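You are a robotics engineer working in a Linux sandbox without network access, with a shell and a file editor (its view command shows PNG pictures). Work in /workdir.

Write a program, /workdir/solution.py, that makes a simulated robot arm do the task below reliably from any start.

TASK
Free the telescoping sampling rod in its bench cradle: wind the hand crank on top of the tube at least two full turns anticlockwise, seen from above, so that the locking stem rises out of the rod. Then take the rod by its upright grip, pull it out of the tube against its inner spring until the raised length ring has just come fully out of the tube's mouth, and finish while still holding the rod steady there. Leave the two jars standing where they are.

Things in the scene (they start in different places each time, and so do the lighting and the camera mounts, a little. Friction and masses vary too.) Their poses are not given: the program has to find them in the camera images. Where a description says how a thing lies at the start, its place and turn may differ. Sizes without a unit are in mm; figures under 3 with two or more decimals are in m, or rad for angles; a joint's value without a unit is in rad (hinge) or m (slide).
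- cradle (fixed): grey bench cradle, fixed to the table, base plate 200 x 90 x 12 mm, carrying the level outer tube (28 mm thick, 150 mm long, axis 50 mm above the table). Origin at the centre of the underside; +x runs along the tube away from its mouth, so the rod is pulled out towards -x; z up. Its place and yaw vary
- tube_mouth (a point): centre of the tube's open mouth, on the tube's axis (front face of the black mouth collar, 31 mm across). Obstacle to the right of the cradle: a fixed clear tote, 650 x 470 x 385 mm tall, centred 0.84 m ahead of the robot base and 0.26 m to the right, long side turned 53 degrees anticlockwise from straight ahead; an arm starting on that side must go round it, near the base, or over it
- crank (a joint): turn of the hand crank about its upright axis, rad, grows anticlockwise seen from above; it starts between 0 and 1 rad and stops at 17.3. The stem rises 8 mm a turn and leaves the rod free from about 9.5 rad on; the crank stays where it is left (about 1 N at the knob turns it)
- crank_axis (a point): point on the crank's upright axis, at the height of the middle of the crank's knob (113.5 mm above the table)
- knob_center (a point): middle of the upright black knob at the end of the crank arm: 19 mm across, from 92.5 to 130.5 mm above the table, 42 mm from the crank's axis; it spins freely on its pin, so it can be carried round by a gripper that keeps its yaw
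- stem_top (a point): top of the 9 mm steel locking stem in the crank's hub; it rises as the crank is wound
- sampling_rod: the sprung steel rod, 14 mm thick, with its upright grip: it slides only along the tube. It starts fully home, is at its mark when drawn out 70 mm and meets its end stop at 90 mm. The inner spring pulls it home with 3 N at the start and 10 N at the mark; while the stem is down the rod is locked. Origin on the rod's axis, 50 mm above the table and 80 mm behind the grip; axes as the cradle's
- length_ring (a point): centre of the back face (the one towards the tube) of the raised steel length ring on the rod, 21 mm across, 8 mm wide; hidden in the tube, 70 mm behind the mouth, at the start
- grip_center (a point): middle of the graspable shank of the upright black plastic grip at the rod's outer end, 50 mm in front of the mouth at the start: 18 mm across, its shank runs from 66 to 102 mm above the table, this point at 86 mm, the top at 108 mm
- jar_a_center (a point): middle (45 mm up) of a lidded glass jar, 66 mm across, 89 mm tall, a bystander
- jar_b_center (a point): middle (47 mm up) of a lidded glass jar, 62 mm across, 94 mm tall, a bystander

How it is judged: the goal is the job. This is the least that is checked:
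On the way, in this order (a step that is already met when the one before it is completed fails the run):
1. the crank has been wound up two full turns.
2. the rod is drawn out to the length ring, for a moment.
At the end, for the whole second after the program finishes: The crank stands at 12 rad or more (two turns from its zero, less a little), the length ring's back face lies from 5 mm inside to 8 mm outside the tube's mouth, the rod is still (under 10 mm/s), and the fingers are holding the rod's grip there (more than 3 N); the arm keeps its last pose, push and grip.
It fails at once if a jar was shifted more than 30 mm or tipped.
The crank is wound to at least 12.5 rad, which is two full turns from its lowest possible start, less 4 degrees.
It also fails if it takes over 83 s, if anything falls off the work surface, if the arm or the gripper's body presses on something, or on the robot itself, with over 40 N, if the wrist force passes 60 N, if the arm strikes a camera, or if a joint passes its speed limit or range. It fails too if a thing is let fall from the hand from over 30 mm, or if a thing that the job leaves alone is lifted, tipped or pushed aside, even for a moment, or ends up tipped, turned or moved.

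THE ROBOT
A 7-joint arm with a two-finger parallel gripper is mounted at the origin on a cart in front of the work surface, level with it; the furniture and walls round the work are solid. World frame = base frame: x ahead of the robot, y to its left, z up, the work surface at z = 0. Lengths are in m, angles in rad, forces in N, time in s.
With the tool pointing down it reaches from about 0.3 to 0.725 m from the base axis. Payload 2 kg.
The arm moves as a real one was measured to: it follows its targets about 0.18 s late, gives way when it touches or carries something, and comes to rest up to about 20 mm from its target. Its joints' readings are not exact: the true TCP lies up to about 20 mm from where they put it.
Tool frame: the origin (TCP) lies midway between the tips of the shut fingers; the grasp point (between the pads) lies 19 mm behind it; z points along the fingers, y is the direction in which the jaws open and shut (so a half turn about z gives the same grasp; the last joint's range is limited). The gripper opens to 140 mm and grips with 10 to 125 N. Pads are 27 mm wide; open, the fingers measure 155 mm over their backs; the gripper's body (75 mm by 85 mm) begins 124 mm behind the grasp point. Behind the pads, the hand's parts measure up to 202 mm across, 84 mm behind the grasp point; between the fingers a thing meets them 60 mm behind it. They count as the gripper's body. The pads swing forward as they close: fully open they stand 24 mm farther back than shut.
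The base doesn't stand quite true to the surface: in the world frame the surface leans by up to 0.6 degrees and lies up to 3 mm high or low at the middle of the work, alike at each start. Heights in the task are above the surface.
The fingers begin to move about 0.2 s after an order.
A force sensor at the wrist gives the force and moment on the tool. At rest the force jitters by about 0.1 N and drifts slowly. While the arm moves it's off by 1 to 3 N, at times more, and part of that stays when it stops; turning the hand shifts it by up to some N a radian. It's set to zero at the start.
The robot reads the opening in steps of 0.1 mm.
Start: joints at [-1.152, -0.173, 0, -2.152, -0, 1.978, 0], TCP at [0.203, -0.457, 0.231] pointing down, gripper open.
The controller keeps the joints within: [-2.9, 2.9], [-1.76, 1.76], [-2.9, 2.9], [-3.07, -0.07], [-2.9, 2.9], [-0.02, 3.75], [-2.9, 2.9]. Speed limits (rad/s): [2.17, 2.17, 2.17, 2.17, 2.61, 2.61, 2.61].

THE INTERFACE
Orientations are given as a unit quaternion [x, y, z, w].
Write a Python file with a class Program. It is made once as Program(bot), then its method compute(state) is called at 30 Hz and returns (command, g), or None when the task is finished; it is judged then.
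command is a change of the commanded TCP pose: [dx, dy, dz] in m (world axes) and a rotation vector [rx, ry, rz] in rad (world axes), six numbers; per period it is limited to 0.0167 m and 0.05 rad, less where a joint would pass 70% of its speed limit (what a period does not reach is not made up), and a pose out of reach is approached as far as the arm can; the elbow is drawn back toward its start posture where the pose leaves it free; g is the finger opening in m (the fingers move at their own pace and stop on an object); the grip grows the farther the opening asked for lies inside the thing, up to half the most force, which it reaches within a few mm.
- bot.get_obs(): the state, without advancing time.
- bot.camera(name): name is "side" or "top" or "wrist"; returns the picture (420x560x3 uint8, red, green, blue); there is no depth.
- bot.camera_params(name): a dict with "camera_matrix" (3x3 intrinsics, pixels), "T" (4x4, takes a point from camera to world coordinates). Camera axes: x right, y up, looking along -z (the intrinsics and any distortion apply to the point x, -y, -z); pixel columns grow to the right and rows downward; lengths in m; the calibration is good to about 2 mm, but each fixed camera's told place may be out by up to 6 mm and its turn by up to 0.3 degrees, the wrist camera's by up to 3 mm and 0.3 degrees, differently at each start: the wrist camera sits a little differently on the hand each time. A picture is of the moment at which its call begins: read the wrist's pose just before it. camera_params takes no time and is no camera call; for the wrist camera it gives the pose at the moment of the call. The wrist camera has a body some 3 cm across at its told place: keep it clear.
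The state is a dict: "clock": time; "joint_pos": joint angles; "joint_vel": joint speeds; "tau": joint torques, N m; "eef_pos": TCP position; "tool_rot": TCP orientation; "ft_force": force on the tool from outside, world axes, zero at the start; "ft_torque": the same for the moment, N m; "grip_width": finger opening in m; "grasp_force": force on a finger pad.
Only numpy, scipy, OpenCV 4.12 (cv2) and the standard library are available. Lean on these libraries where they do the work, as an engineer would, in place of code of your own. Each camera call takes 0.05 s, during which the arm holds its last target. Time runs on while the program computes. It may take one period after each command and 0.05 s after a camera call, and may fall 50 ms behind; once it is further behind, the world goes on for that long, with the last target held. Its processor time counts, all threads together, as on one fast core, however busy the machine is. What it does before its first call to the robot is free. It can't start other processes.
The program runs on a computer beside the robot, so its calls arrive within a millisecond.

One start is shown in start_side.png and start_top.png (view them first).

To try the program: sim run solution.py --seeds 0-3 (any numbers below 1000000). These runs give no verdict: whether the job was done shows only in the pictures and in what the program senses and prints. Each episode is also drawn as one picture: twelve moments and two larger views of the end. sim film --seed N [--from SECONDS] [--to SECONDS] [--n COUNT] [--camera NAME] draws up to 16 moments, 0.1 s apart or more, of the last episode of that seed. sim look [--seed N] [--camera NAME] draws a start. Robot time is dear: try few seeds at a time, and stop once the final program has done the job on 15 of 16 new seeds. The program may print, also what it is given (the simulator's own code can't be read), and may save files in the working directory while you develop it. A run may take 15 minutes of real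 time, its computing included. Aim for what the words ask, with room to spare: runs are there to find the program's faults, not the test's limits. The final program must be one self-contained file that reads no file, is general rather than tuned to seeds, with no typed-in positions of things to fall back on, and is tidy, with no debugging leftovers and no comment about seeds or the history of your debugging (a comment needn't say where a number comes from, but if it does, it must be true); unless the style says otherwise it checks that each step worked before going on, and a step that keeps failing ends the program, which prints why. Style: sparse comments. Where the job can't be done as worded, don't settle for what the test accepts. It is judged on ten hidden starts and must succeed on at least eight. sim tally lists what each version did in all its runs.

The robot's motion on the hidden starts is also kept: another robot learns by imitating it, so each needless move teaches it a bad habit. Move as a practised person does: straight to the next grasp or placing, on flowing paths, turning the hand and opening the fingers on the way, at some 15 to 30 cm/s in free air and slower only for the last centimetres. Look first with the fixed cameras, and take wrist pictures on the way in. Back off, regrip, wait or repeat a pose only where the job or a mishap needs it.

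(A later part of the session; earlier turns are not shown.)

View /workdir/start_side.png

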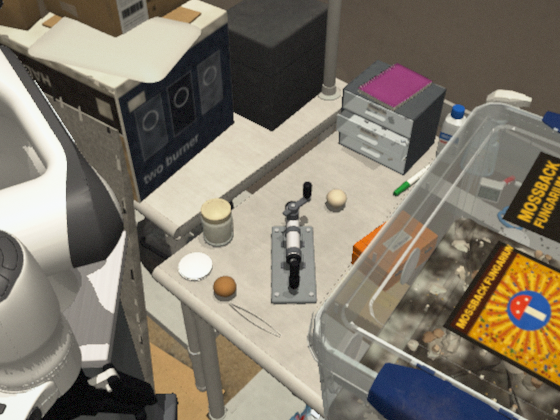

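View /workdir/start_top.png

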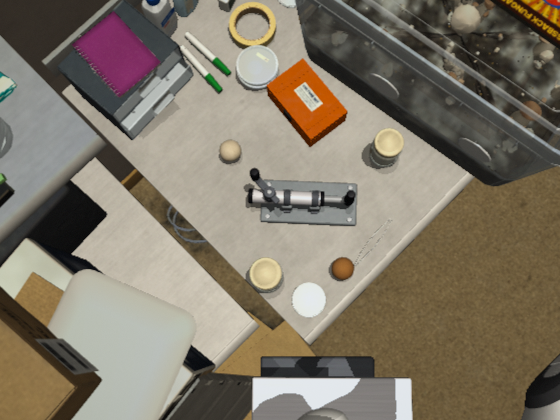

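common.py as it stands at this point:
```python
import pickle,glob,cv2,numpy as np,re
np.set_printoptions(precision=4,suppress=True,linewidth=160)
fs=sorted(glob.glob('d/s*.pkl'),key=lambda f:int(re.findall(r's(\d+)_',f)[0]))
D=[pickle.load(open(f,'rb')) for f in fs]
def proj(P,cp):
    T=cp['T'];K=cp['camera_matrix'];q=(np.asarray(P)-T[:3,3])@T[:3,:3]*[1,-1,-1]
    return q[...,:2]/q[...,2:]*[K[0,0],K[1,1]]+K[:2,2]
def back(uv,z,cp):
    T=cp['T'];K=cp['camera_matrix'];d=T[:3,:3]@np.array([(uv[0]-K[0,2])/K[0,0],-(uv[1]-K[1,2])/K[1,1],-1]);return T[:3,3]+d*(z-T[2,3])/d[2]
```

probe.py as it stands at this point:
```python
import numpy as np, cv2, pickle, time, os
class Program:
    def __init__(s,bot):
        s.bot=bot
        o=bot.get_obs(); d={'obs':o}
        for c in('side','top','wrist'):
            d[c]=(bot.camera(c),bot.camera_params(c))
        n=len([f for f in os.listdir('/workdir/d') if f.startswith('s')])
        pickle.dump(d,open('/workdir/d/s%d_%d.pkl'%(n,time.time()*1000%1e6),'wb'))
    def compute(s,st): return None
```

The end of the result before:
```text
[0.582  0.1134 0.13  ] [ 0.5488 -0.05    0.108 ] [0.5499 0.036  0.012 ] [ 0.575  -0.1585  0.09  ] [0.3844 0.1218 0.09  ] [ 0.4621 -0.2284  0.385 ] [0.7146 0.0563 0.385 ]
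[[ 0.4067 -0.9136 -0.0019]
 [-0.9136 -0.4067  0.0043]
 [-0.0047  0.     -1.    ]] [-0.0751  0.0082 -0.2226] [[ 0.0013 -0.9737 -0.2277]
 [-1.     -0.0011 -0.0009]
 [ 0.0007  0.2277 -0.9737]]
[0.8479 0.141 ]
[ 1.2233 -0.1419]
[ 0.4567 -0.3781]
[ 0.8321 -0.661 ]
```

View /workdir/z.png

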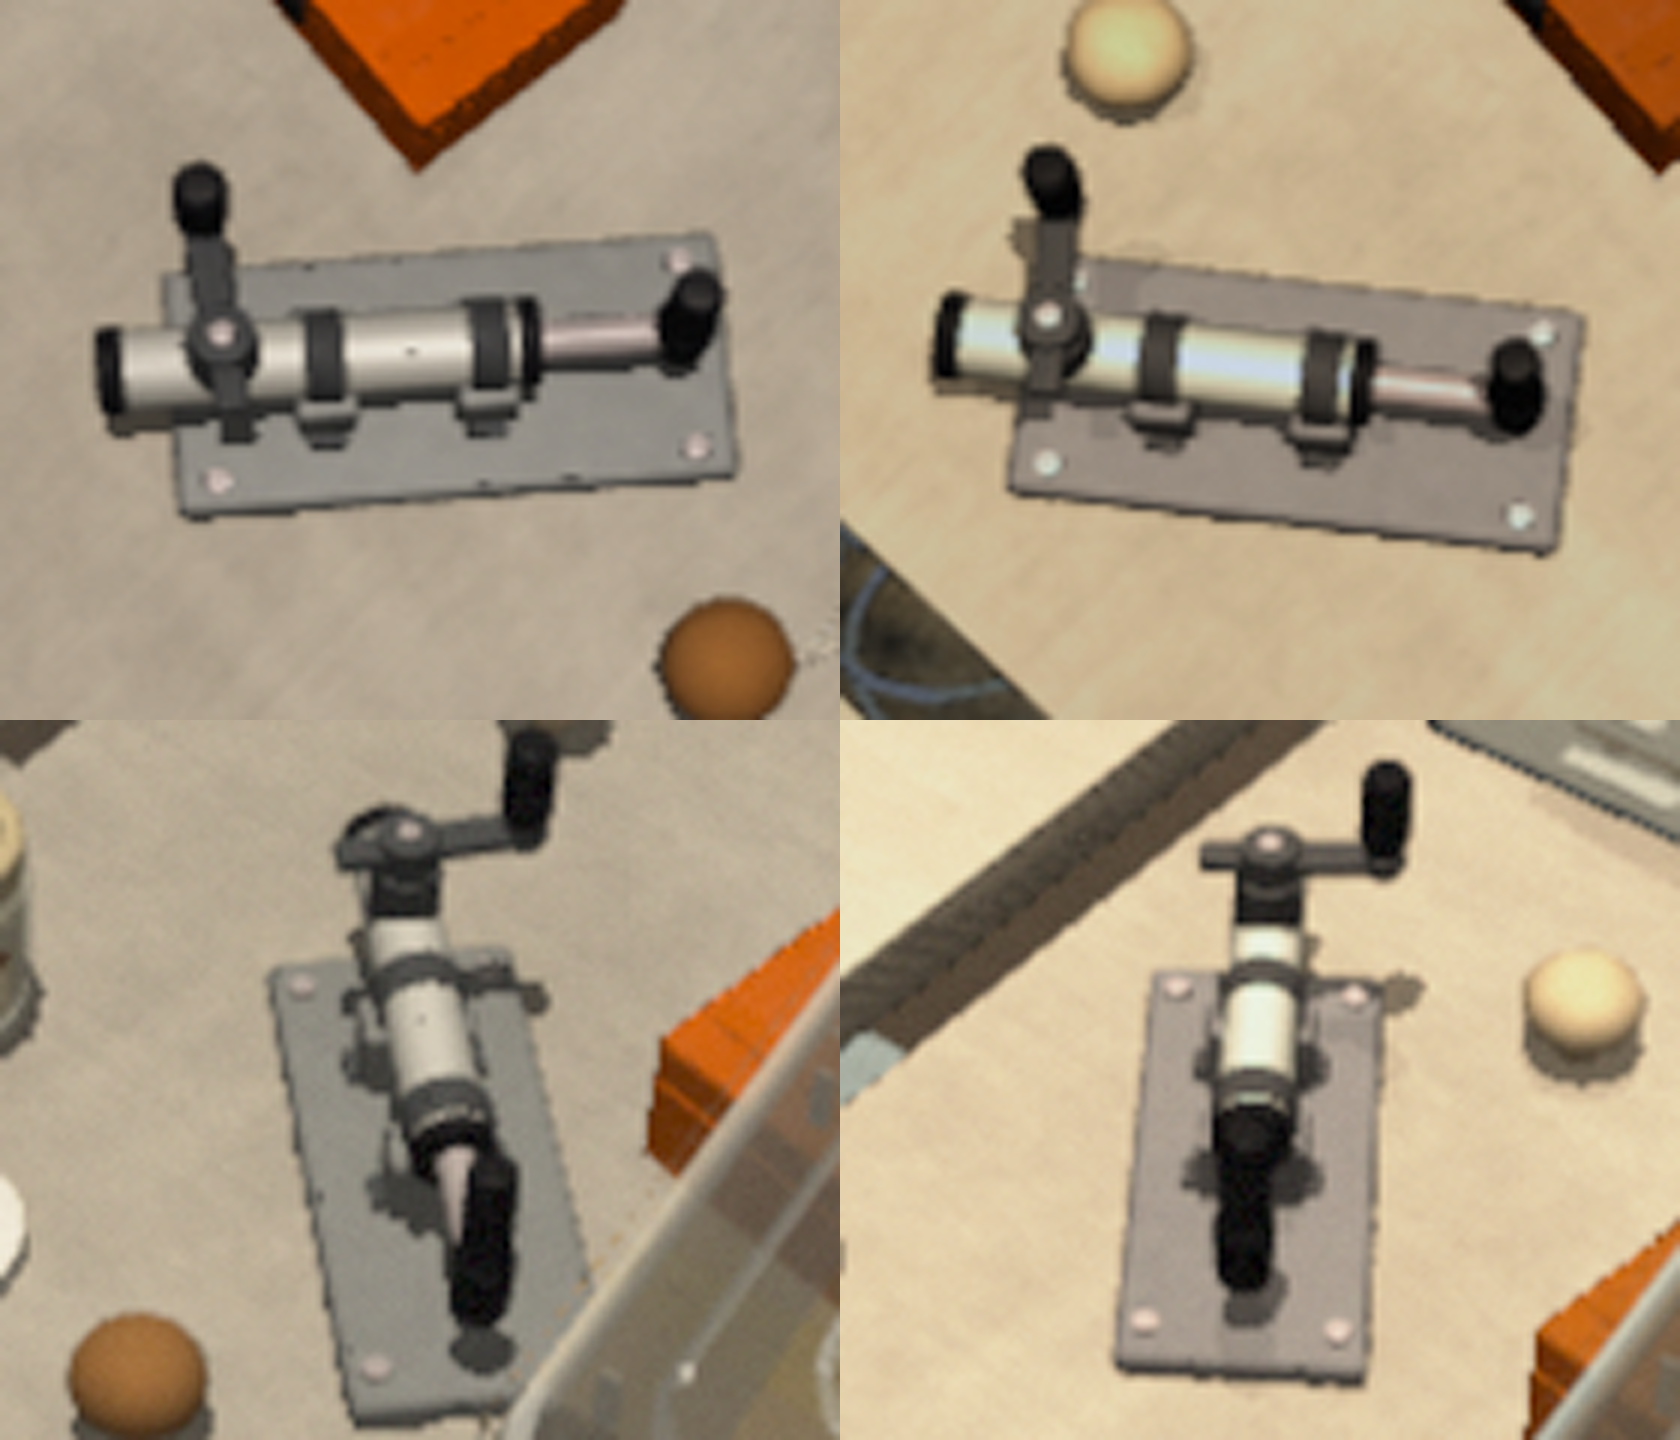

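```bash
cd /workdir; cat > coarse.py <<'E'
from common import *
import time
def coarse(img,cp):
    s=.002
    xs=np.arange(.25,.85,s);ys=np.arange(-.35,.45,s)
    X,Y=np.meshgrid(xs,ys)
    uv=proj(np.dstack([X,Y,np.full_like(X,.058)]),cp).astype(np.float32)
    g=cv2.remap(np.sqrt(img.max(2).astype(np.float32)),uv[...,0],uv[...,1],cv2.INTER_LINEAR)
    n=61;a=np.arange(-n,n+1)*s;U,V=np.meshgrid(a,a)
    best=(-1,)
    for yaw in np.radians(np.arange(0,360,4)):
        x=U*np.cos(yaw)+V*np.sin(yaw)+.016;y=-U*np.sin(yaw)+V*np.cos(yaw)
        t=np.zeros_like(x,np.float32)
        for x0,x1,w,v in[(-.03,.12,.012,.6),(-.07,-.03,.006,.4),(-.089,-.071,.009,-1.5),(-.03,-.024,.014,-1.5),(.113,.12,.014,-1.5),(-.019,-.006,.014,-.7),(.038,.051,.014,-.7),(.067,.093,.013,-.7)]:
            t[(x>x0)&(x<x1)&(abs(y)<w)]=v
        m=(t!=0);t[m]-=t[m].mean()
        r=cv2.matchTemplate(g,t,cv2.TM_CCORR)
        _,v,_,l=cv2.minMaxLoc(r);v/=np.abs(t).sum()
        if v>best[0]:best=(v,xs[l[0]+n]-.016*np.cos(yaw),ys[l[1]+n]-.016*np.sin(yaw),yaw)
    return best
if __name__=='__main__':
  for d in D:
    t=time.time();v,x,y,yaw=coarse(*d['top']);e=np.array([x,y])-.152*np.array([np.cos(yaw),np.sin(yaw)])
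    print('%.2f %.3f %.3f %.0f'%(v,x,y,np.degrees(yaw)),e,'tote %.3f'%((e-[.4567,-.3781])@[-.7986,.6018]),time.time()-t)
  C=np.array([[0.8479,0.141],[1.2233,-0.1419],[0.8321,-0.661],[0.4567,-0.3781]]);o=[]
  for c in('top','side'):
    im=D[3][c][0][...,::-1].copy()
    for z,col in((0,(255,0,0)),(.385,(0,0,255))):
        cv2.polylines(im,[proj(np.c_[C,[z]*4],D[3][c][1]).astype(np.int32)],True,col)
    o.append(im)
  cv2.imwrite('z.png',cv2.resize(np.hstack(o),None,fx=1.5,fy=1.5))
E
python3 coarse.py
```

View /workdir/z.png

```text
3.38 0.577 0.113 72 [ 0.5301 -0.0318] tote 0.150 1.1418945789337158
3.07 0.503 0.083 108 [ 0.5499 -0.0618] tote 0.116 1.0236849784851074
2.96 0.525 0.047 72 [ 0.4781 -0.0978] tote 0.152 1.0269279479980469
3.09 0.551 0.028 92 [ 0.5559 -0.1239] tote 0.074 0.9098780155181885
3.48 0.543 0.176 80 [0.5168 0.0266] tote 0.196 0.932511568069458
3.42 0.473 0.135 72 [ 0.4261 -0.0098] tote 0.246 1.0490398406982422
2.25 0.530 0.154 84 [0.5144 0.0029] tote 0.183 1.2278554439544678
3.16 0.499 0.100 80 [ 0.4728 -0.0494] tote 0.185 1.0372123718261719
3.48 0.539 0.172 100 [0.5652 0.0226] tote 0.154 1.0559873580932617
3.38 0.505 0.156 100 [0.5312 0.0066] tote 0.172 1.0153727531433105
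2.61 0.490 0.168 76 [0.4534 0.021 ] tote 0.243 0.9229335784912109
3.02 0.513 0.101 72 [ 0.4661 -0.0438] tote 0.194 1.0094702243804932
```

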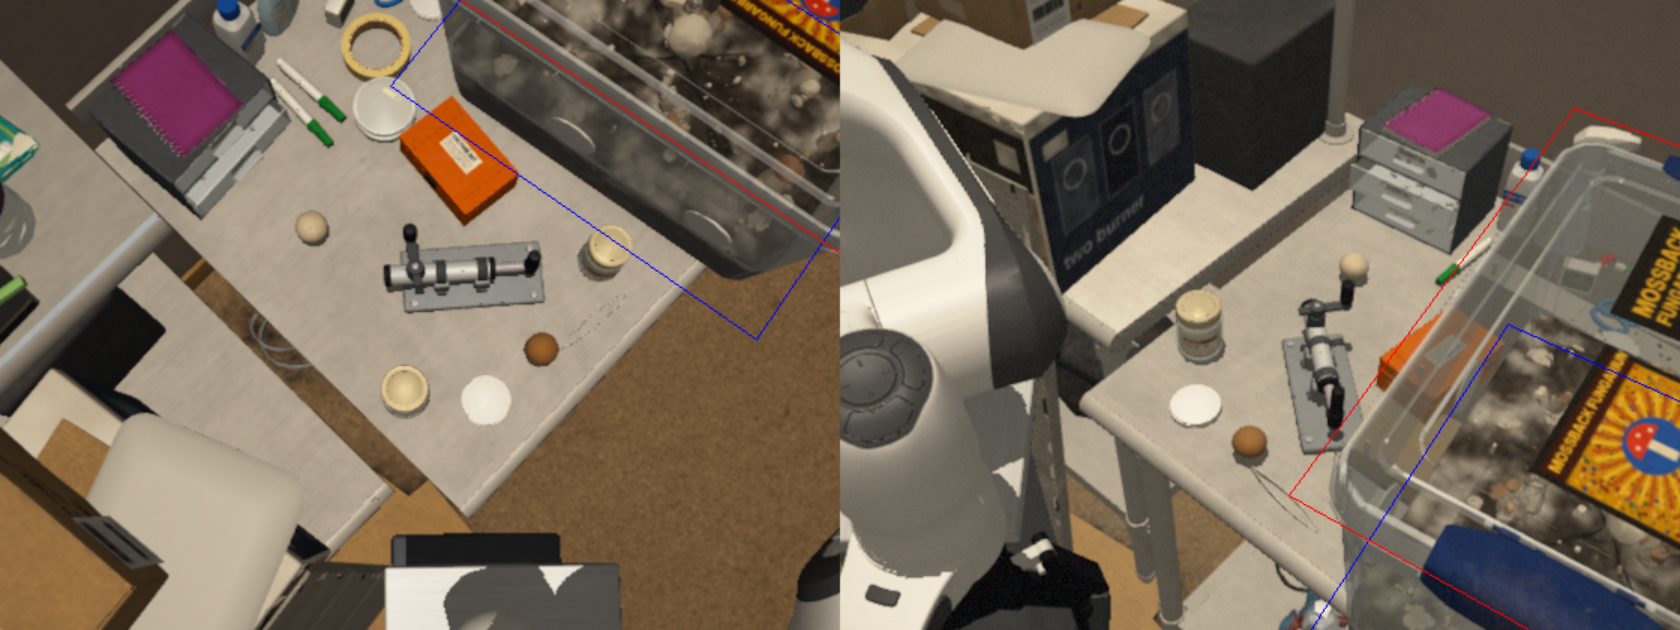

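```bash
cd /workdir; cat > j.py <<'E'
from coarse import *
J=[(380,152),(358,138),(389,168),(407,164),(372,146),(368,160),(376,176),(363,143),(359,148),(385,162),(383,161),(391,165)]
J2=[(266,275),(251,270),(263,251),(270,258),(264,279),(256,290),(259,251),(247,252),(265,281),(257,266),(249,278),(271,266)]
o=[]
for d,j,k in zip(D,J,J2):
    v,x,y,yaw=coarse(*d['top']);Rm=np.array([[np.cos(yaw),np.sin(yaw)],[-np.sin(yaw),np.cos(yaw)]])
    a=back(j,.09,d['top'][1])[:2];b=back(k,.09,d['top'][1])[:2]
    print(a,b,Rm@(a-[x,y]),Rm@(b-[x,y]),np.linalg.norm(Rm@(a-[x,y])-[-.152,0]))
    for u,v in(j,k):o.append(cv2.resize(d['top'][0][v-30:v+30,u-30:u+30,::-1],None,fx=4,fy=4,interpolation=cv2.INTER_CUBIC))
cv2.imwrite('z.png',np.vstack([np.hstack(o[i:i+6]) for i in range(0,24,6)]))
E
python3 j.py
```

View /workdir/z.png

```text
[ 0.6186 -0.0894] [0.3704 0.1412] [-0.1795 -0.102 ] [-0.0369  0.2053] 0.10561824190342584
[ 0.6099 -0.0631] [0.3485 0.1547] [-0.1718 -0.0566] [0.1162 0.1247] 0.059989646761937465
[ 0.5646 -0.124 ] [0.4012 0.1375] [-0.1502 -0.0904] [0.048  0.1458] 0.0904208325306544
[ 0.5729 -0.1584] [0.3844 0.1218] [-0.1871 -0.0158] [0.0996 0.1628] 0.03847196380315195
[ 0.6181 -0.0972] [0.3518 0.1344] [-0.2563 -0.1213] [-0.0744  0.1813] 0.1599233755349751
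[ 0.591  -0.0924] [0.3486 0.1488] [-0.1796 -0.1824] [-0.0252  0.1227] 0.18448726827463946
[ 0.5515 -0.1023] [0.3919 0.1314] [-0.2527 -0.0479] [-0.037   0.1353] 0.11152885674715203
[ 0.6127 -0.0906] [0.3947 0.144 ] [-0.1682 -0.1449] [0.0249 0.1106] 0.14579849824159286
[ 0.6059 -0.0841] [0.3531 0.1335] [-0.2641 -0.0216] [-0.0059  0.1896] 0.11417996029419769
[ 0.6096 -0.0902] [0.3748 0.1534] [-0.2609 -0.0604] [0.0197 0.1285] 0.12451578396213009
[ 0.5811 -0.1341] [0.3482 0.1458] [-0.2716 -0.1614] [-0.0563  0.1322] 0.20090085666730031
[ 0.5952 -0.1185] [0.3862 0.1191] [-0.1832 -0.1459] [-0.0217  0.1263] 0.1491717578669048
```

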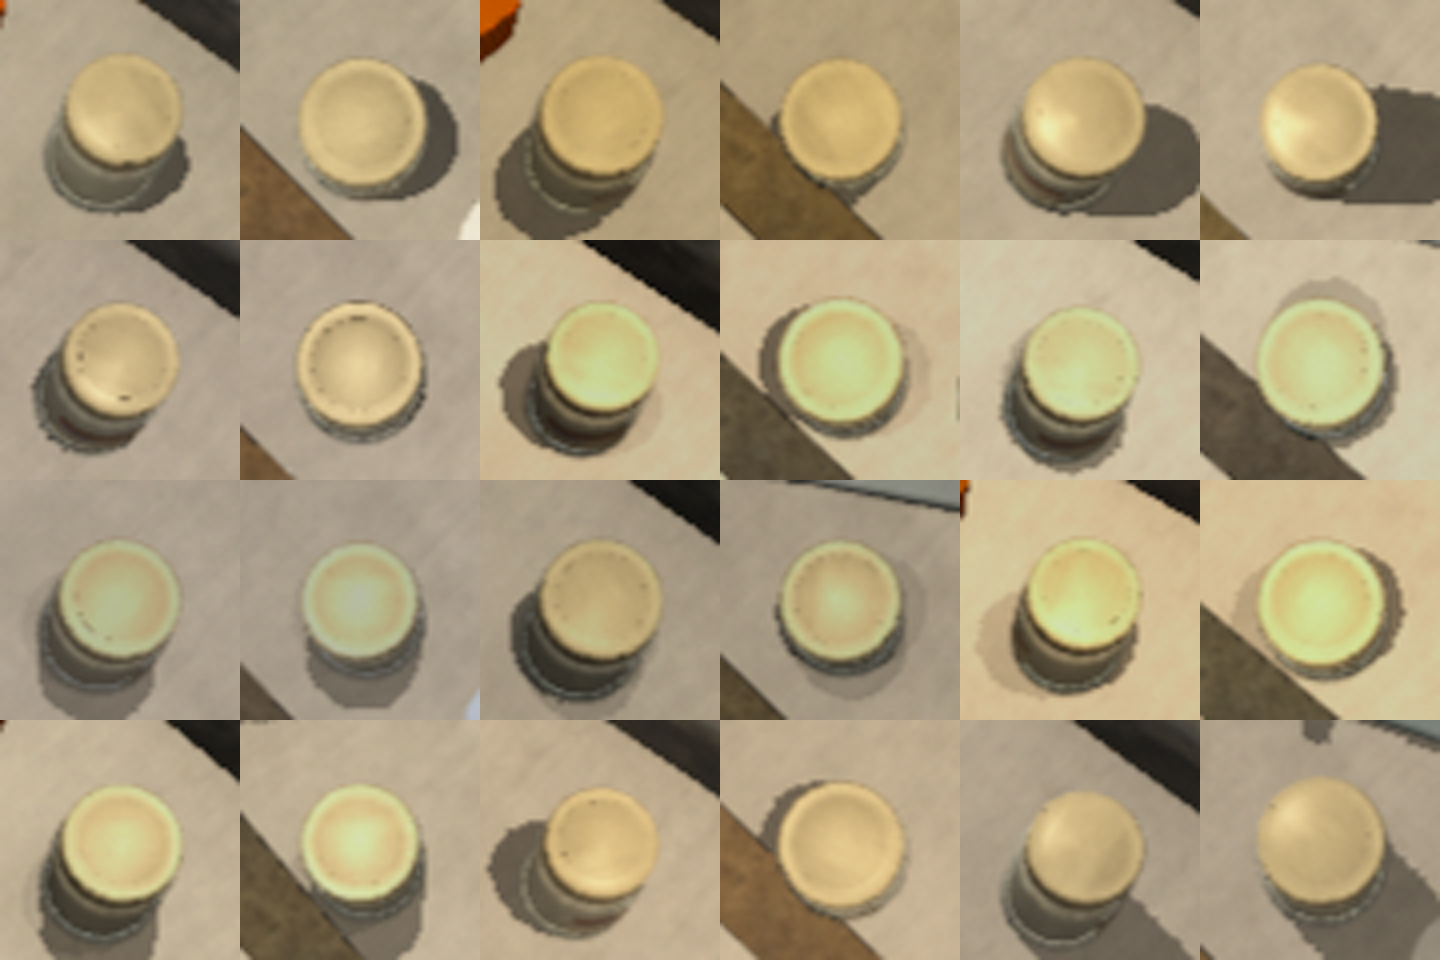

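```bash
cd /workdir; python3 - <<'E'
src=open('coarse.py').read().split("if __name__")[0].replace("from common import *","")
com=open('common.py').read().split("def proj")[1]
open('probe2.py','w').write("import numpy as np,cv2,pickle\nfrom scipy.spatial.transform import Rotation as R\ndef proj"+com+src+'''
class Program:
    def __init__(s,bot):
        s.bot=bot;s.st=bot.get_obs();s.p=s.st['eef_pos'].copy();s.r=R.from_quat(s.st['tool_rot']);s.g=.14;s.log=[];s.pics=[];s.gen=s.run()
    def compute(s,st):
        s.st=st;s.log.append((st,s.p.copy(),s.r.as_quat(),s.g))
        return next(s.gen,None)
    def go(s,p,r,T):
        p0,r0=s.p.copy(),s.r;w=(r*r0.inv()).as_rotvec();n=int(T*30)
        for i in range(1,n+1):
            u=i/n;u=u**3*(10-15*u+6*u*u);q=p0+u*(p-p0);rr=R.from_rotvec(u*w)*r0
            c=np.r_[q-s.p,(rr*s.r.inv()).as_rotvec()];s.p,s.r=q,rr
            yield c,s.g
    def snap(s,c='wrist'):
        o=s.bot.get_obs();cp=s.bot.camera_params(c);s.pics.append((c,s.bot.camera(c),cp,o))
    def run(s):
        s.snap('top');s.snap('side')
        v,x,y,yaw=coarse(*s.pics[0][1:3]);print(x,y,yaw)
        W=lambda a,b,z:np.array([x+a*np.cos(yaw)-b*np.sin(yaw),y+a*np.sin(yaw)+b*np.cos(yaw),z])
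        rot=lambda a:R.from_euler('z',a)*R.from_euler('x',np.pi)
        s.g=.06
        for p,a,T in[(W(-.08,.03,.23),yaw-np.pi,3),(W(.0,0,.22),yaw-np.pi,1),(W(.09,-.03,.17),yaw-np.pi,1),(W(-.08,0,.15),yaw-np.pi,1.5),(W(-.0,0,.17),yaw-np.pi/2,2),(W(.08,.06,.17),yaw-np.pi/2,1)]:
            yield from s.go(p,rot(a),T);s.snap()
            yield from s.go(p,rot(a),.7);s.snap()
        s.g=.018
        yield from s.go(p,rot(a),1.2);s.snap();s.snap('top');s.snap('side')
        pickle.dump((s.log,s.pics,(x,y,yaw)),open('/workdir/d/p2_%d.pkl'%(x*1000),'wb'))
''')
E
sim run probe2.py --seeds 0-0; ls d pics
cat > v.py <<'E'
from common import *
import sys
log,pics,c=pickle.load(open(glob.glob('d/p2*')[0],'rb'))
ims=[p[1][...,::-1] for p in pics[3:14:2]+pics[-3:]]
cv2.imwrite('z.png',np.vstack([np.hstack(ims[i:i+3]) for i in range(0,9,3)]))
from scipy.spatial.transform import Rotation as R
for st,p,q,g in log[::6]:print('%.2f'%st['clock'],p,(st['eef_pos']-p)*1000,np.degrees((R.from_quat(st['tool_rot'])*R.from_quat(q).inv()).as_rotvec()).round(1),st['ft_force'].round(1),round(st['grip_width'],3))
E
python3 v.py
```

View /workdir/z.png

```text
seed 0: ran (17.13 s, 0.08 s of it while the program computed)
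  peaks (forces smoothed over 0.04 s; joint_speed as a share of its limit): {'wrist_N': 1.2, 'joint_speed': 0.51}
  printed:
    0.5770557280900012 0.11278309573927799 1.2566370614359172
seed 0 drawn, picture: /workdir/pics/film_13_0.png
1 run
d:
p2_577.pkl
s0_744280.pkl
s10_850719.pkl
s11_855100.pkl
s1_744387.pkl
s2_788750.pkl
s3_795198.pkl
s4_796228.pkl
s5_799037.pkl
s6_824262.pkl
s7_829199.pkl
s8_829232.pkl
s9_838068.pkl

pics:
film_13_0.png
look_1.png
0.00 [ 0.2032 -0.4566  0.2287] [0. 0. 0.] [0. 0. 0.] [0. 0. 0.] 0.14
0.38 [ 0.2041 -0.4552  0.2287] [-0.8589 -1.3453 -0.0062] [0.  0.  0.1] [-0.  -0.1  0. ] 0.14
0.58 [ 0.2094 -0.4469  0.2287] [-6.1438 -9.6483 -0.0284] [0.  0.  0.8] [-0.3 -0.1 -0.4] 0.093
0.78 [ 0.2218 -0.4275  0.2288] [-14.7339 -25.5875  -1.6994] [0.2 0.1 2.2] [-1.5 -0.3  0.2] 0.06
0.98 [ 0.2423 -0.3953  0.2289] [-20.3137 -41.1525  -4.3696] [0.4 0.5 3.3] [-1.1 -1.2 -1. ] 0.06
1.18 [ 0.2705 -0.3511  0.229 ] [-23.115  -53.2045  -3.9733] [0.5 0.5 4.4] [-0.1 -1.  -0. ] 0.06
1.38 [ 0.305  -0.297   0.2291] [-24.7896 -61.5607  -2.5488] [0.3 0.4 5.3] [0.4 1.2 0.1] 0.06
1.58 [ 0.3435 -0.2366  0.2293] [-25.3013 -65.5014  -1.8101] [-0.   0.2  5.9] [-0.3  0.6  0.4] 0.06
1.78 [ 0.3835 -0.174   0.2294] [-25.5718 -64.7967  -1.5959] [-0.4 -0.   6.1] [-1.9  0.6 -0.6] 0.06
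1.98 [ 0.422  -0.1136  0.2296] [-28.1381 -59.5405  -3.0568] [-0.7  0.1  6. ] [ 0.2 -0.4  0.1] 0.06
2.18 [ 0.4565 -0.0595  0.2297] [-34.8865 -52.5539  -4.0407] [-1.4  0.3  5.4] [-1.1  0.5 -0.9] 0.06
2.38 [ 0.4847 -0.0153  0.2298] [-34.5706 -42.8088  -1.0625] [-1.8 -0.1  4.5] [-0.5 -0.3 -0.8] 0.06
2.58 [0.5052 0.0169 0.2299] [-29.6387 -29.7227  -0.2892] [-1.1 -0.2  3.4] [0.  0.5 0.2] 0.06
2.78 [0.5176 0.0363 0.23  ] [-22.1666 -19.4923  -0.9015] [-0.8 -0.   2.4] [ 1.4  0.6 -1.3] 0.06
2.98 [0.5229 0.0446 0.23  ] [-13.581   -8.7373  -2.3922] [-0.5  0.1  1.6] [ 0.4 -0.2  0. ] 0.06
3.18 [0.5238 0.046  0.23  ] [-7.4433 -1.3766 -3.3292] [-0.2  0.2  1. ] [ 0.3 -0.1 -0.4] 0.06
3.43 [0.5238 0.046  0.23  ] [-5.2202 -0.9645 -3.427 ] [-0.   0.2  0.8] [-0.  -0.2 -0. ] 0.06
3.63 [0.5238 0.046  0.23  ] [-5.1538 -1.256  -3.0403] [-0.   0.2  0.8] [-0.3 -0.1 -0.3] 0.06
3.83 [0.5238 0.046  0.23  ] [-5.1955 -0.9337 -2.7821] [0.  0.2 0.8] [-0.1 -0.2 -0.1] 0.06
4.08 [0.5243 0.0465 0.2299] [-5.753  -1.3206 -2.7922] [0.  0.2 0.8] [-0.1 -0.1 -0.1] 0.06
4.28 [0.5325 0.0569 0.2284] [-13.493  -10.6779  -1.3826] [0.  0.2 0.8] [-0.1 -0.6 -0.2] 0.06
4.48 [0.5504 0.0794 0.225 ] [-24.8937 -23.1761   1.8598] [-0.2  0.1  0.8] [-0.4 -0.4 -0.4] 0.06
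4.68 [0.5684 0.1019 0.2216] [-27.2858 -22.7869   3.1003] [-0.3 -0.1  0.8] [-0.4 -1.6  0.5] 0.06
4.88 [0.5766 0.1122 0.2201] [-17.1953  -9.6375  -0.1134] [-0.1 -0.2  0.9] [ 0.8 -0.1  0.4] 0.06
5.13 [0.5771 0.1128 0.22  ] [-4.5714  1.0357 -5.2943] [ 0.3 -0.1  1. ] [-0.1 -0.1 -0.9] 0.06
5.33 [0.5771 0.1128 0.22  ] [-1.9153 -0.1886 -5.1832] [ 0.3 -0.2  0.8] [ 0.2 -0.2 -0.4] 0.06
5.53 [0.5771 0.1128 0.22  ] [-1.1021 -0.6025 -4.7101] [ 0.2 -0.2  0.8] [ 0.2 -0.2 -0.1] 0.06
5.73 [0.5771 0.1128 0.22  ] [-0.969  -0.76   -4.8925] [ 0.1 -0.3  0.8] [ 0.3 -0.3  0.1] 0.06
5.98 [0.5803 0.1172 0.2171] [-4.0459 -5.5331 -2.1343] [-0.1 -0.3  0.8] [ 0.2 -0.2 -0. ] 0.06
6.18 [0.5949 0.137  0.2041] [-17.4908 -20.7565   9.6151] [-0.  -0.2  0.9] [-0.3 -1.   0.9] 0.06
6.38 [0.6155 0.1649 0.1859] [-30.3526 -29.066   18.4735] [0.  0.2 0.8] [-0.4 -1.   0.5] 0.06
6.58 [0.6301 0.1847 0.1729] [-29.9032 -21.3577  13.2368] [-0.1  0.8  0.9] [-0.7 -0.4 -0.3] 0.06
6.78 [0.6334 0.1891 0.17  ] [-18.3448  -5.5548  -0.8956] [-0.   1.3  1. ] [ 0.1  0.2 -0.8] 0.06
7.03 [0.6334 0.1891 0.17  ] [-9.1307 -1.2196 -6.2461] [0.  1.2 0.9] [ 0.6 -0.5 -0.4] 0.06
7.23 [0.6334 0.1891 0.17  ] [-6.2054 -2.9526 -4.2519] [-0.2  0.8  0.7] [ 0.3  0.4 -0.1] 0.06
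7.43 [0.6334 0.1891 0.17  ] [-5.6044 -3.7349 -4.2681] [-0.5  0.7  0.7] [ 0.2 -0.  -0.2] 0.06
7.68 [0.6332 0.1887 0.1699] [-5.0083 -4.3623 -4.5369] [-0.8  0.7  0.7] [ 0.2  0.1 -0.2] 0.06
7.88 [0.6287 0.1803 0.1688] [-0.1185  2.5846 -3.6814] [-1.   0.6  0.6] [0.3 0.5 0.2] 0.06
8.08 [0.6164 0.1571 0.1658] [13.1858 18.3058 -1.6925] [-1.2  0.7 -0. ] [0.8 1.2 0.4] 0.06
8.28 [0.5979 0.1224 0.1612] [24.3223 31.8236 -2.4301] [-1.5  1.2 -0.4] [ 1.1  0.9 -0.4] 0.06
8.48 [0.5781 0.0851 0.1563] [28.9565 33.5401 -1.9713] [-1.6  1.4 -0.4] [ 0.  -0.2  0.8] 0.06
8.68 [0.5622 0.0553 0.1524] [24.5349 22.9301 -1.1731] [-1.6  1.6 -0.6] [ 0.3 -1.2 -0.9] 0.06
8.88 [0.5539 0.0396 0.1504] [13.9412  8.202  -1.9057] [-1.6  1.7 -0.6] [-0.3 -0.7 -0.6] 0.06
9.08 [0.5523 0.0367 0.15  ] [ 3.9293 -2.6775 -3.1262] [-1.5  1.7 -0.7] [-0.8 -1.2  0.2] 0.06
9.33 [0.5523 0.0367 0.15  ] [ 0.1585 -4.1249 -3.5847] [-1.5  1.6 -0.6] [ 0.2 -0.1  0. ] 0.06
9.53 [0.5523 0.0367 0.15  ] [ 0.0772 -4.1015 -3.8359] [-1.5  1.6 -0.6] [ 0.4 -0.2 -0.1] 0.06
9.73 [0.5523 0.0367 0.15  ] [ 0.0897 -4.082  -3.8413] [-1.5  1.6 -0.6] [ 0.2 -0.1 -0. ] 0.06
9.98 [0.5524 0.0368 0.15  ] [ 0.0628 -4.1616 -3.8618] [-1.5  1.6 -0.7] [ 0.3 -0.2  0. ] 0.06
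10.18 [0.553  0.0387 0.1505] [-0.5532 -6.0924 -4.3674] [-1.5  1.6 -2.7] [ 0.3 -0.   0. ] 0.06
10.38 [0.5549 0.0446 0.1521] [ -2.3257 -11.6515  -5.8749] [-1.6  1.5 -6.9] [ 0.1 -0.3 -0.3] 0.06
10.58 [0.5581 0.0546 0.1547] [ -5.4412 -17.4075  -8.3282] [ -1.6   1.4 -11.5] [ 0.1 -0.6  0.5] 0.06
10.78 [0.5624 0.0677 0.1581] [ -8.888  -19.7856 -10.256 ] [ -1.5   1.1 -15. ] [-1.2 -1.1 -0.2] 0.06
10.98 [0.567  0.0818 0.1619] [ -9.0888 -20.0417  -8.6985] [ -1.3   0.4 -16.5] [ 0.2 -0.6 -0.3] 0.06
11.18 [0.5712 0.0949 0.1653] [ -8.0262 -18.5858  -5.6435] [ -1.   -0.4 -15.5] [-1.2  0.6 -1.1] 0.06
11.38 [0.5745 0.1049 0.1679] [ -5.5942 -15.0879  -3.8525] [ -0.7  -1.  -12.4] [-0.6 -0.3 -0. ] 0.06
11.58 [0.5764 0.1108 0.1695] [ -2.2726 -10.4991  -3.6966] [-0.6 -1.3 -7.9] [-0.7  0.4 -0.3] 0.06
11.78 [0.577  0.1127 0.17  ] [ 0.3246 -6.5473 -3.5487] [-0.5 -1.4 -3.6] [-0.1 -0.4  0. ] 0.06
12.03 [0.5771 0.1128 0.17  ] [ 1.4225 -4.1502 -3.1782] [-0.5 -1.4 -1.1] [-0.4 -0.4 -0.5] 0.06
12.23 [0.5771 0.1128 0.17  ] [ 1.4026 -3.6335 -3.1058] [-0.5 -1.4 -0.9] [-0.4 -0.  -0.2] 0.06
12.43 [0.5771 0.1128 0.17  ] [ 1.2682 -2.9593 -3.1019] [-0.5 -1.4 -0.8] [-0.7  0.2 -0. ] 0.06
12.63 [0.5771 0.1128 0.17  ] [ 1.234  -2.795  -3.1161] [-0.5 -1.4 -0.8] [-0.5  0.1  0. ] 0.06
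12.88 [0.5752 0.1183 0.17  ] [ 3.1323 -8.3965 -3.1364] [-0.6 -1.4 -0.8] [-0.4 -0.  -0. ] 0.06
13.08 [0.5668 0.1428 0.17  ] [ 10.2187 -27.1543  -3.1858] [-0.6 -1.4 -0.2] [ 0.6 -0.7  0.4] 0.06
13.28 [0.555  0.1774 0.17  ] [ 16.3401 -37.8671  -3.2848] [-0.4 -1.3  0.8] [-0.4 -0.9 -1. ] 0.06
13.48 [0.5466 0.2019 0.17  ] [ 13.8193 -24.3615  -3.2478] [-0.2 -1.2  1.1] [-1.6  1.1 -0. ] 0.06
13.68 [0.5447 0.2074 0.17  ] [ 6.5188 -3.4803 -3.2169] [-0.1 -1.2  1.2] [-0.5  1.1  0. ] 0.06
13.93 [0.5447 0.2074 0.17  ] [ 4.9885  0.4174 -3.2358] [-0.1 -1.2  1.2] [-0.6  0.1  0.1] 0.06
14.13 [0.5447 0.2074 0.17  ] [ 5.3476 -0.5541 -3.2488] [-0.1 -1.2  1.1] [-0.6  0.2 -0. ] 0.06
14.33 [0.5447 0.2074 0.17  ] [ 5.7204 -1.566  -3.2728] [-0.1 -1.2  1. ] [-0.6  0.1  0. ] 0.06
14.58 [0.5447 0.2074 0.17  ] [ 5.7766 -1.7574 -3.3218] [-0.2 -1.2  1. ] [-0.5  0.1 -0.2] 0.06
14.78 [0.5447 0.2074 0.17  ] [ 5.7748 -1.7834 -3.3524] [-0.2 -1.2  1. ] [-0.6  0.  -0. ] 0.038
14.98 [0.5447 0.2074 0.17  ] [ 5.8413 -1.985  -3.3853] [-0.3 -1.2  1. ] [-0.6  0.  -0.1] 0.018
15.18 [0.5447 0.2074 0.17  ] [ 5.889  -2.1356 -3.4154] [-0.3 -1.2  1. ] [-0.7  0.   0. ] 0.018
15.38 [0.5447 0.2074 0.17  ] [ 5.9277 -2.2631 -3.4398] [-0.3 -1.3  1. ] [-0.7 -0.2 -0. ] 0.018
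15.58 [0.5447 0.2074 0.17  ] [ 5.9701 -2.3918 -3.4585] [-0.4 -1.3  1. ] [-0.6 -0.2 -0.1] 0.018
```

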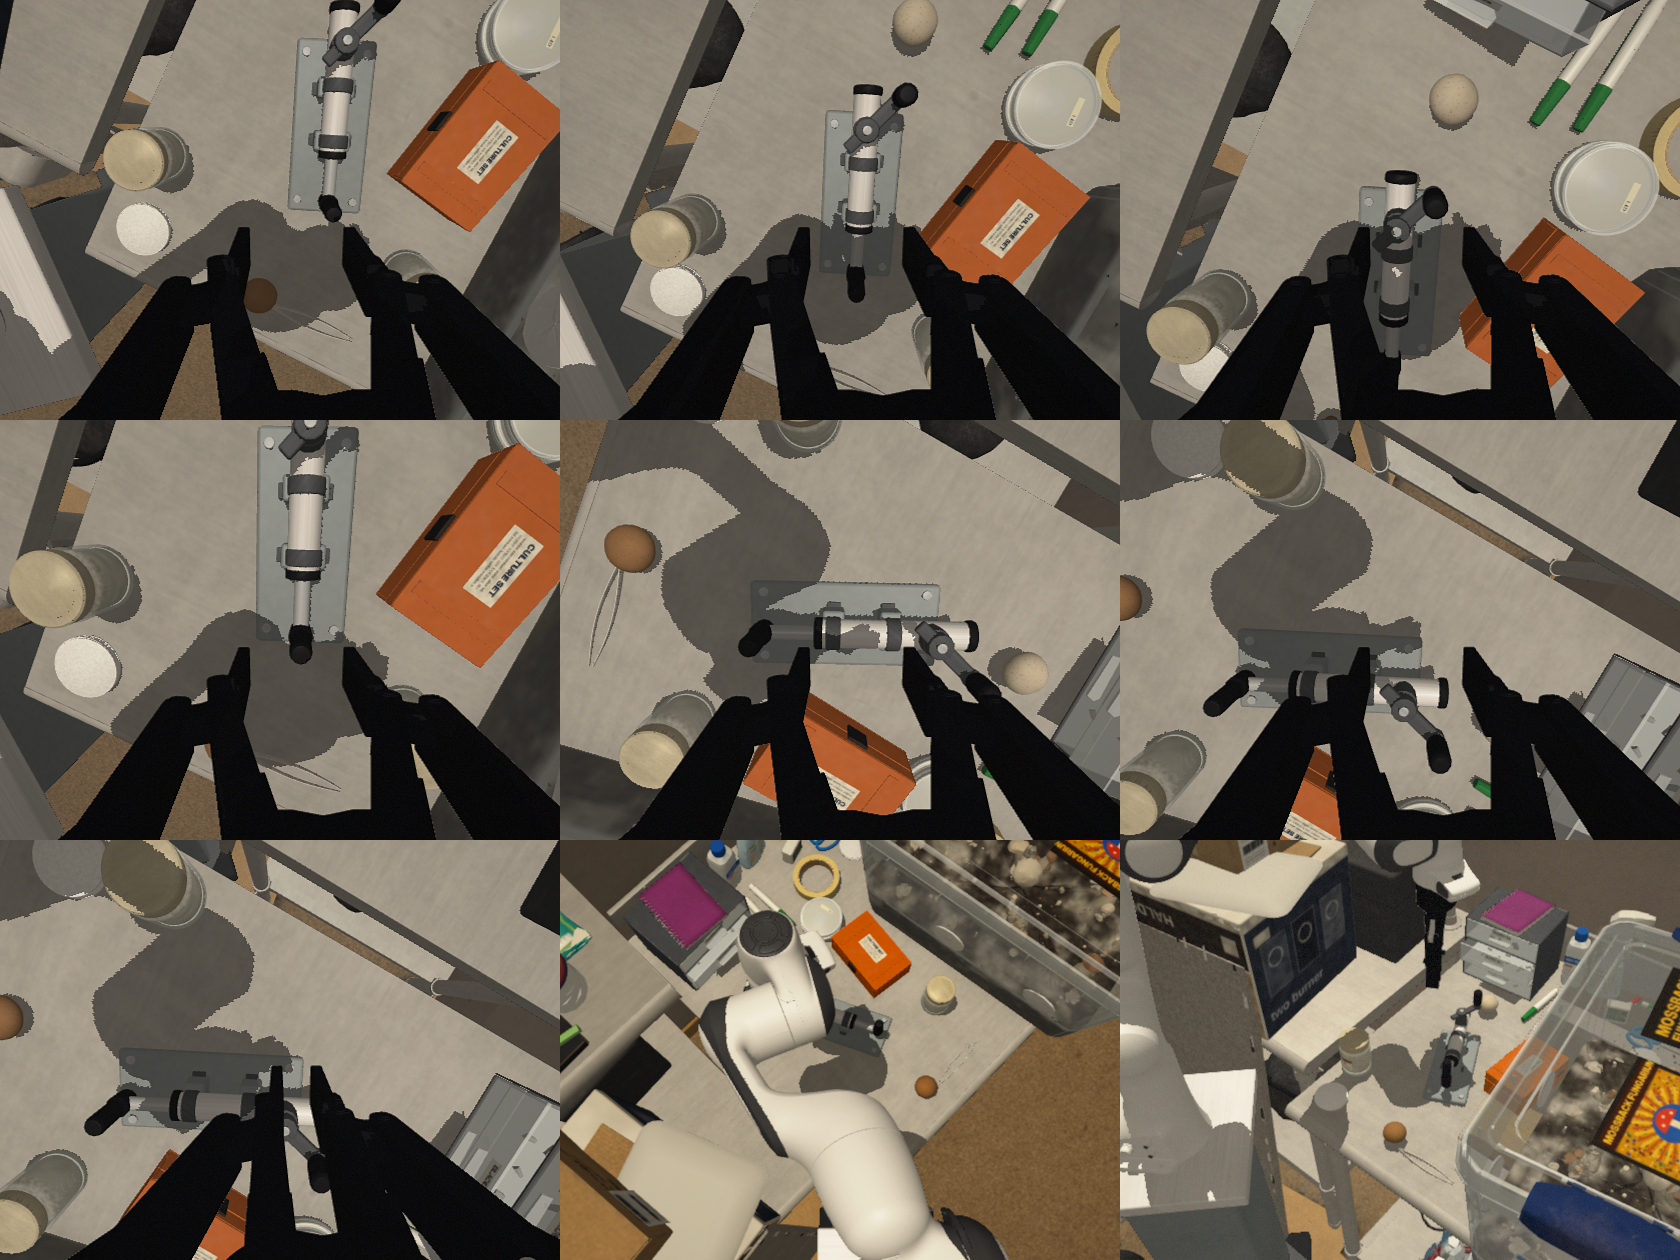

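```bash
cd /workdir; cat > v.py <<'E'
from common import *
log,pics,c=pickle.load(open(glob.glob('d/p2*')[0],'rb'))
g=lambda im:(255*(im/255.)**.6).astype(np.uint8)
z=lambda i,u,v,w,h,f:cv2.resize(g(pics[i][1])[v:v+h,u:u+w,::-1],None,fx=f,fy=f,interpolation=cv2.INTER_CUBIC)
a=np.hstack([z(5,240,70,140,250,4),z(9,240,0,140,250,4),z(7,220,150,140,250,4)])
b=z(11,160,150,336,140,5)
cv2.imwrite('z.png',np.vstack([a,b]))
E
python3 v.py
```

View /workdir/z.png

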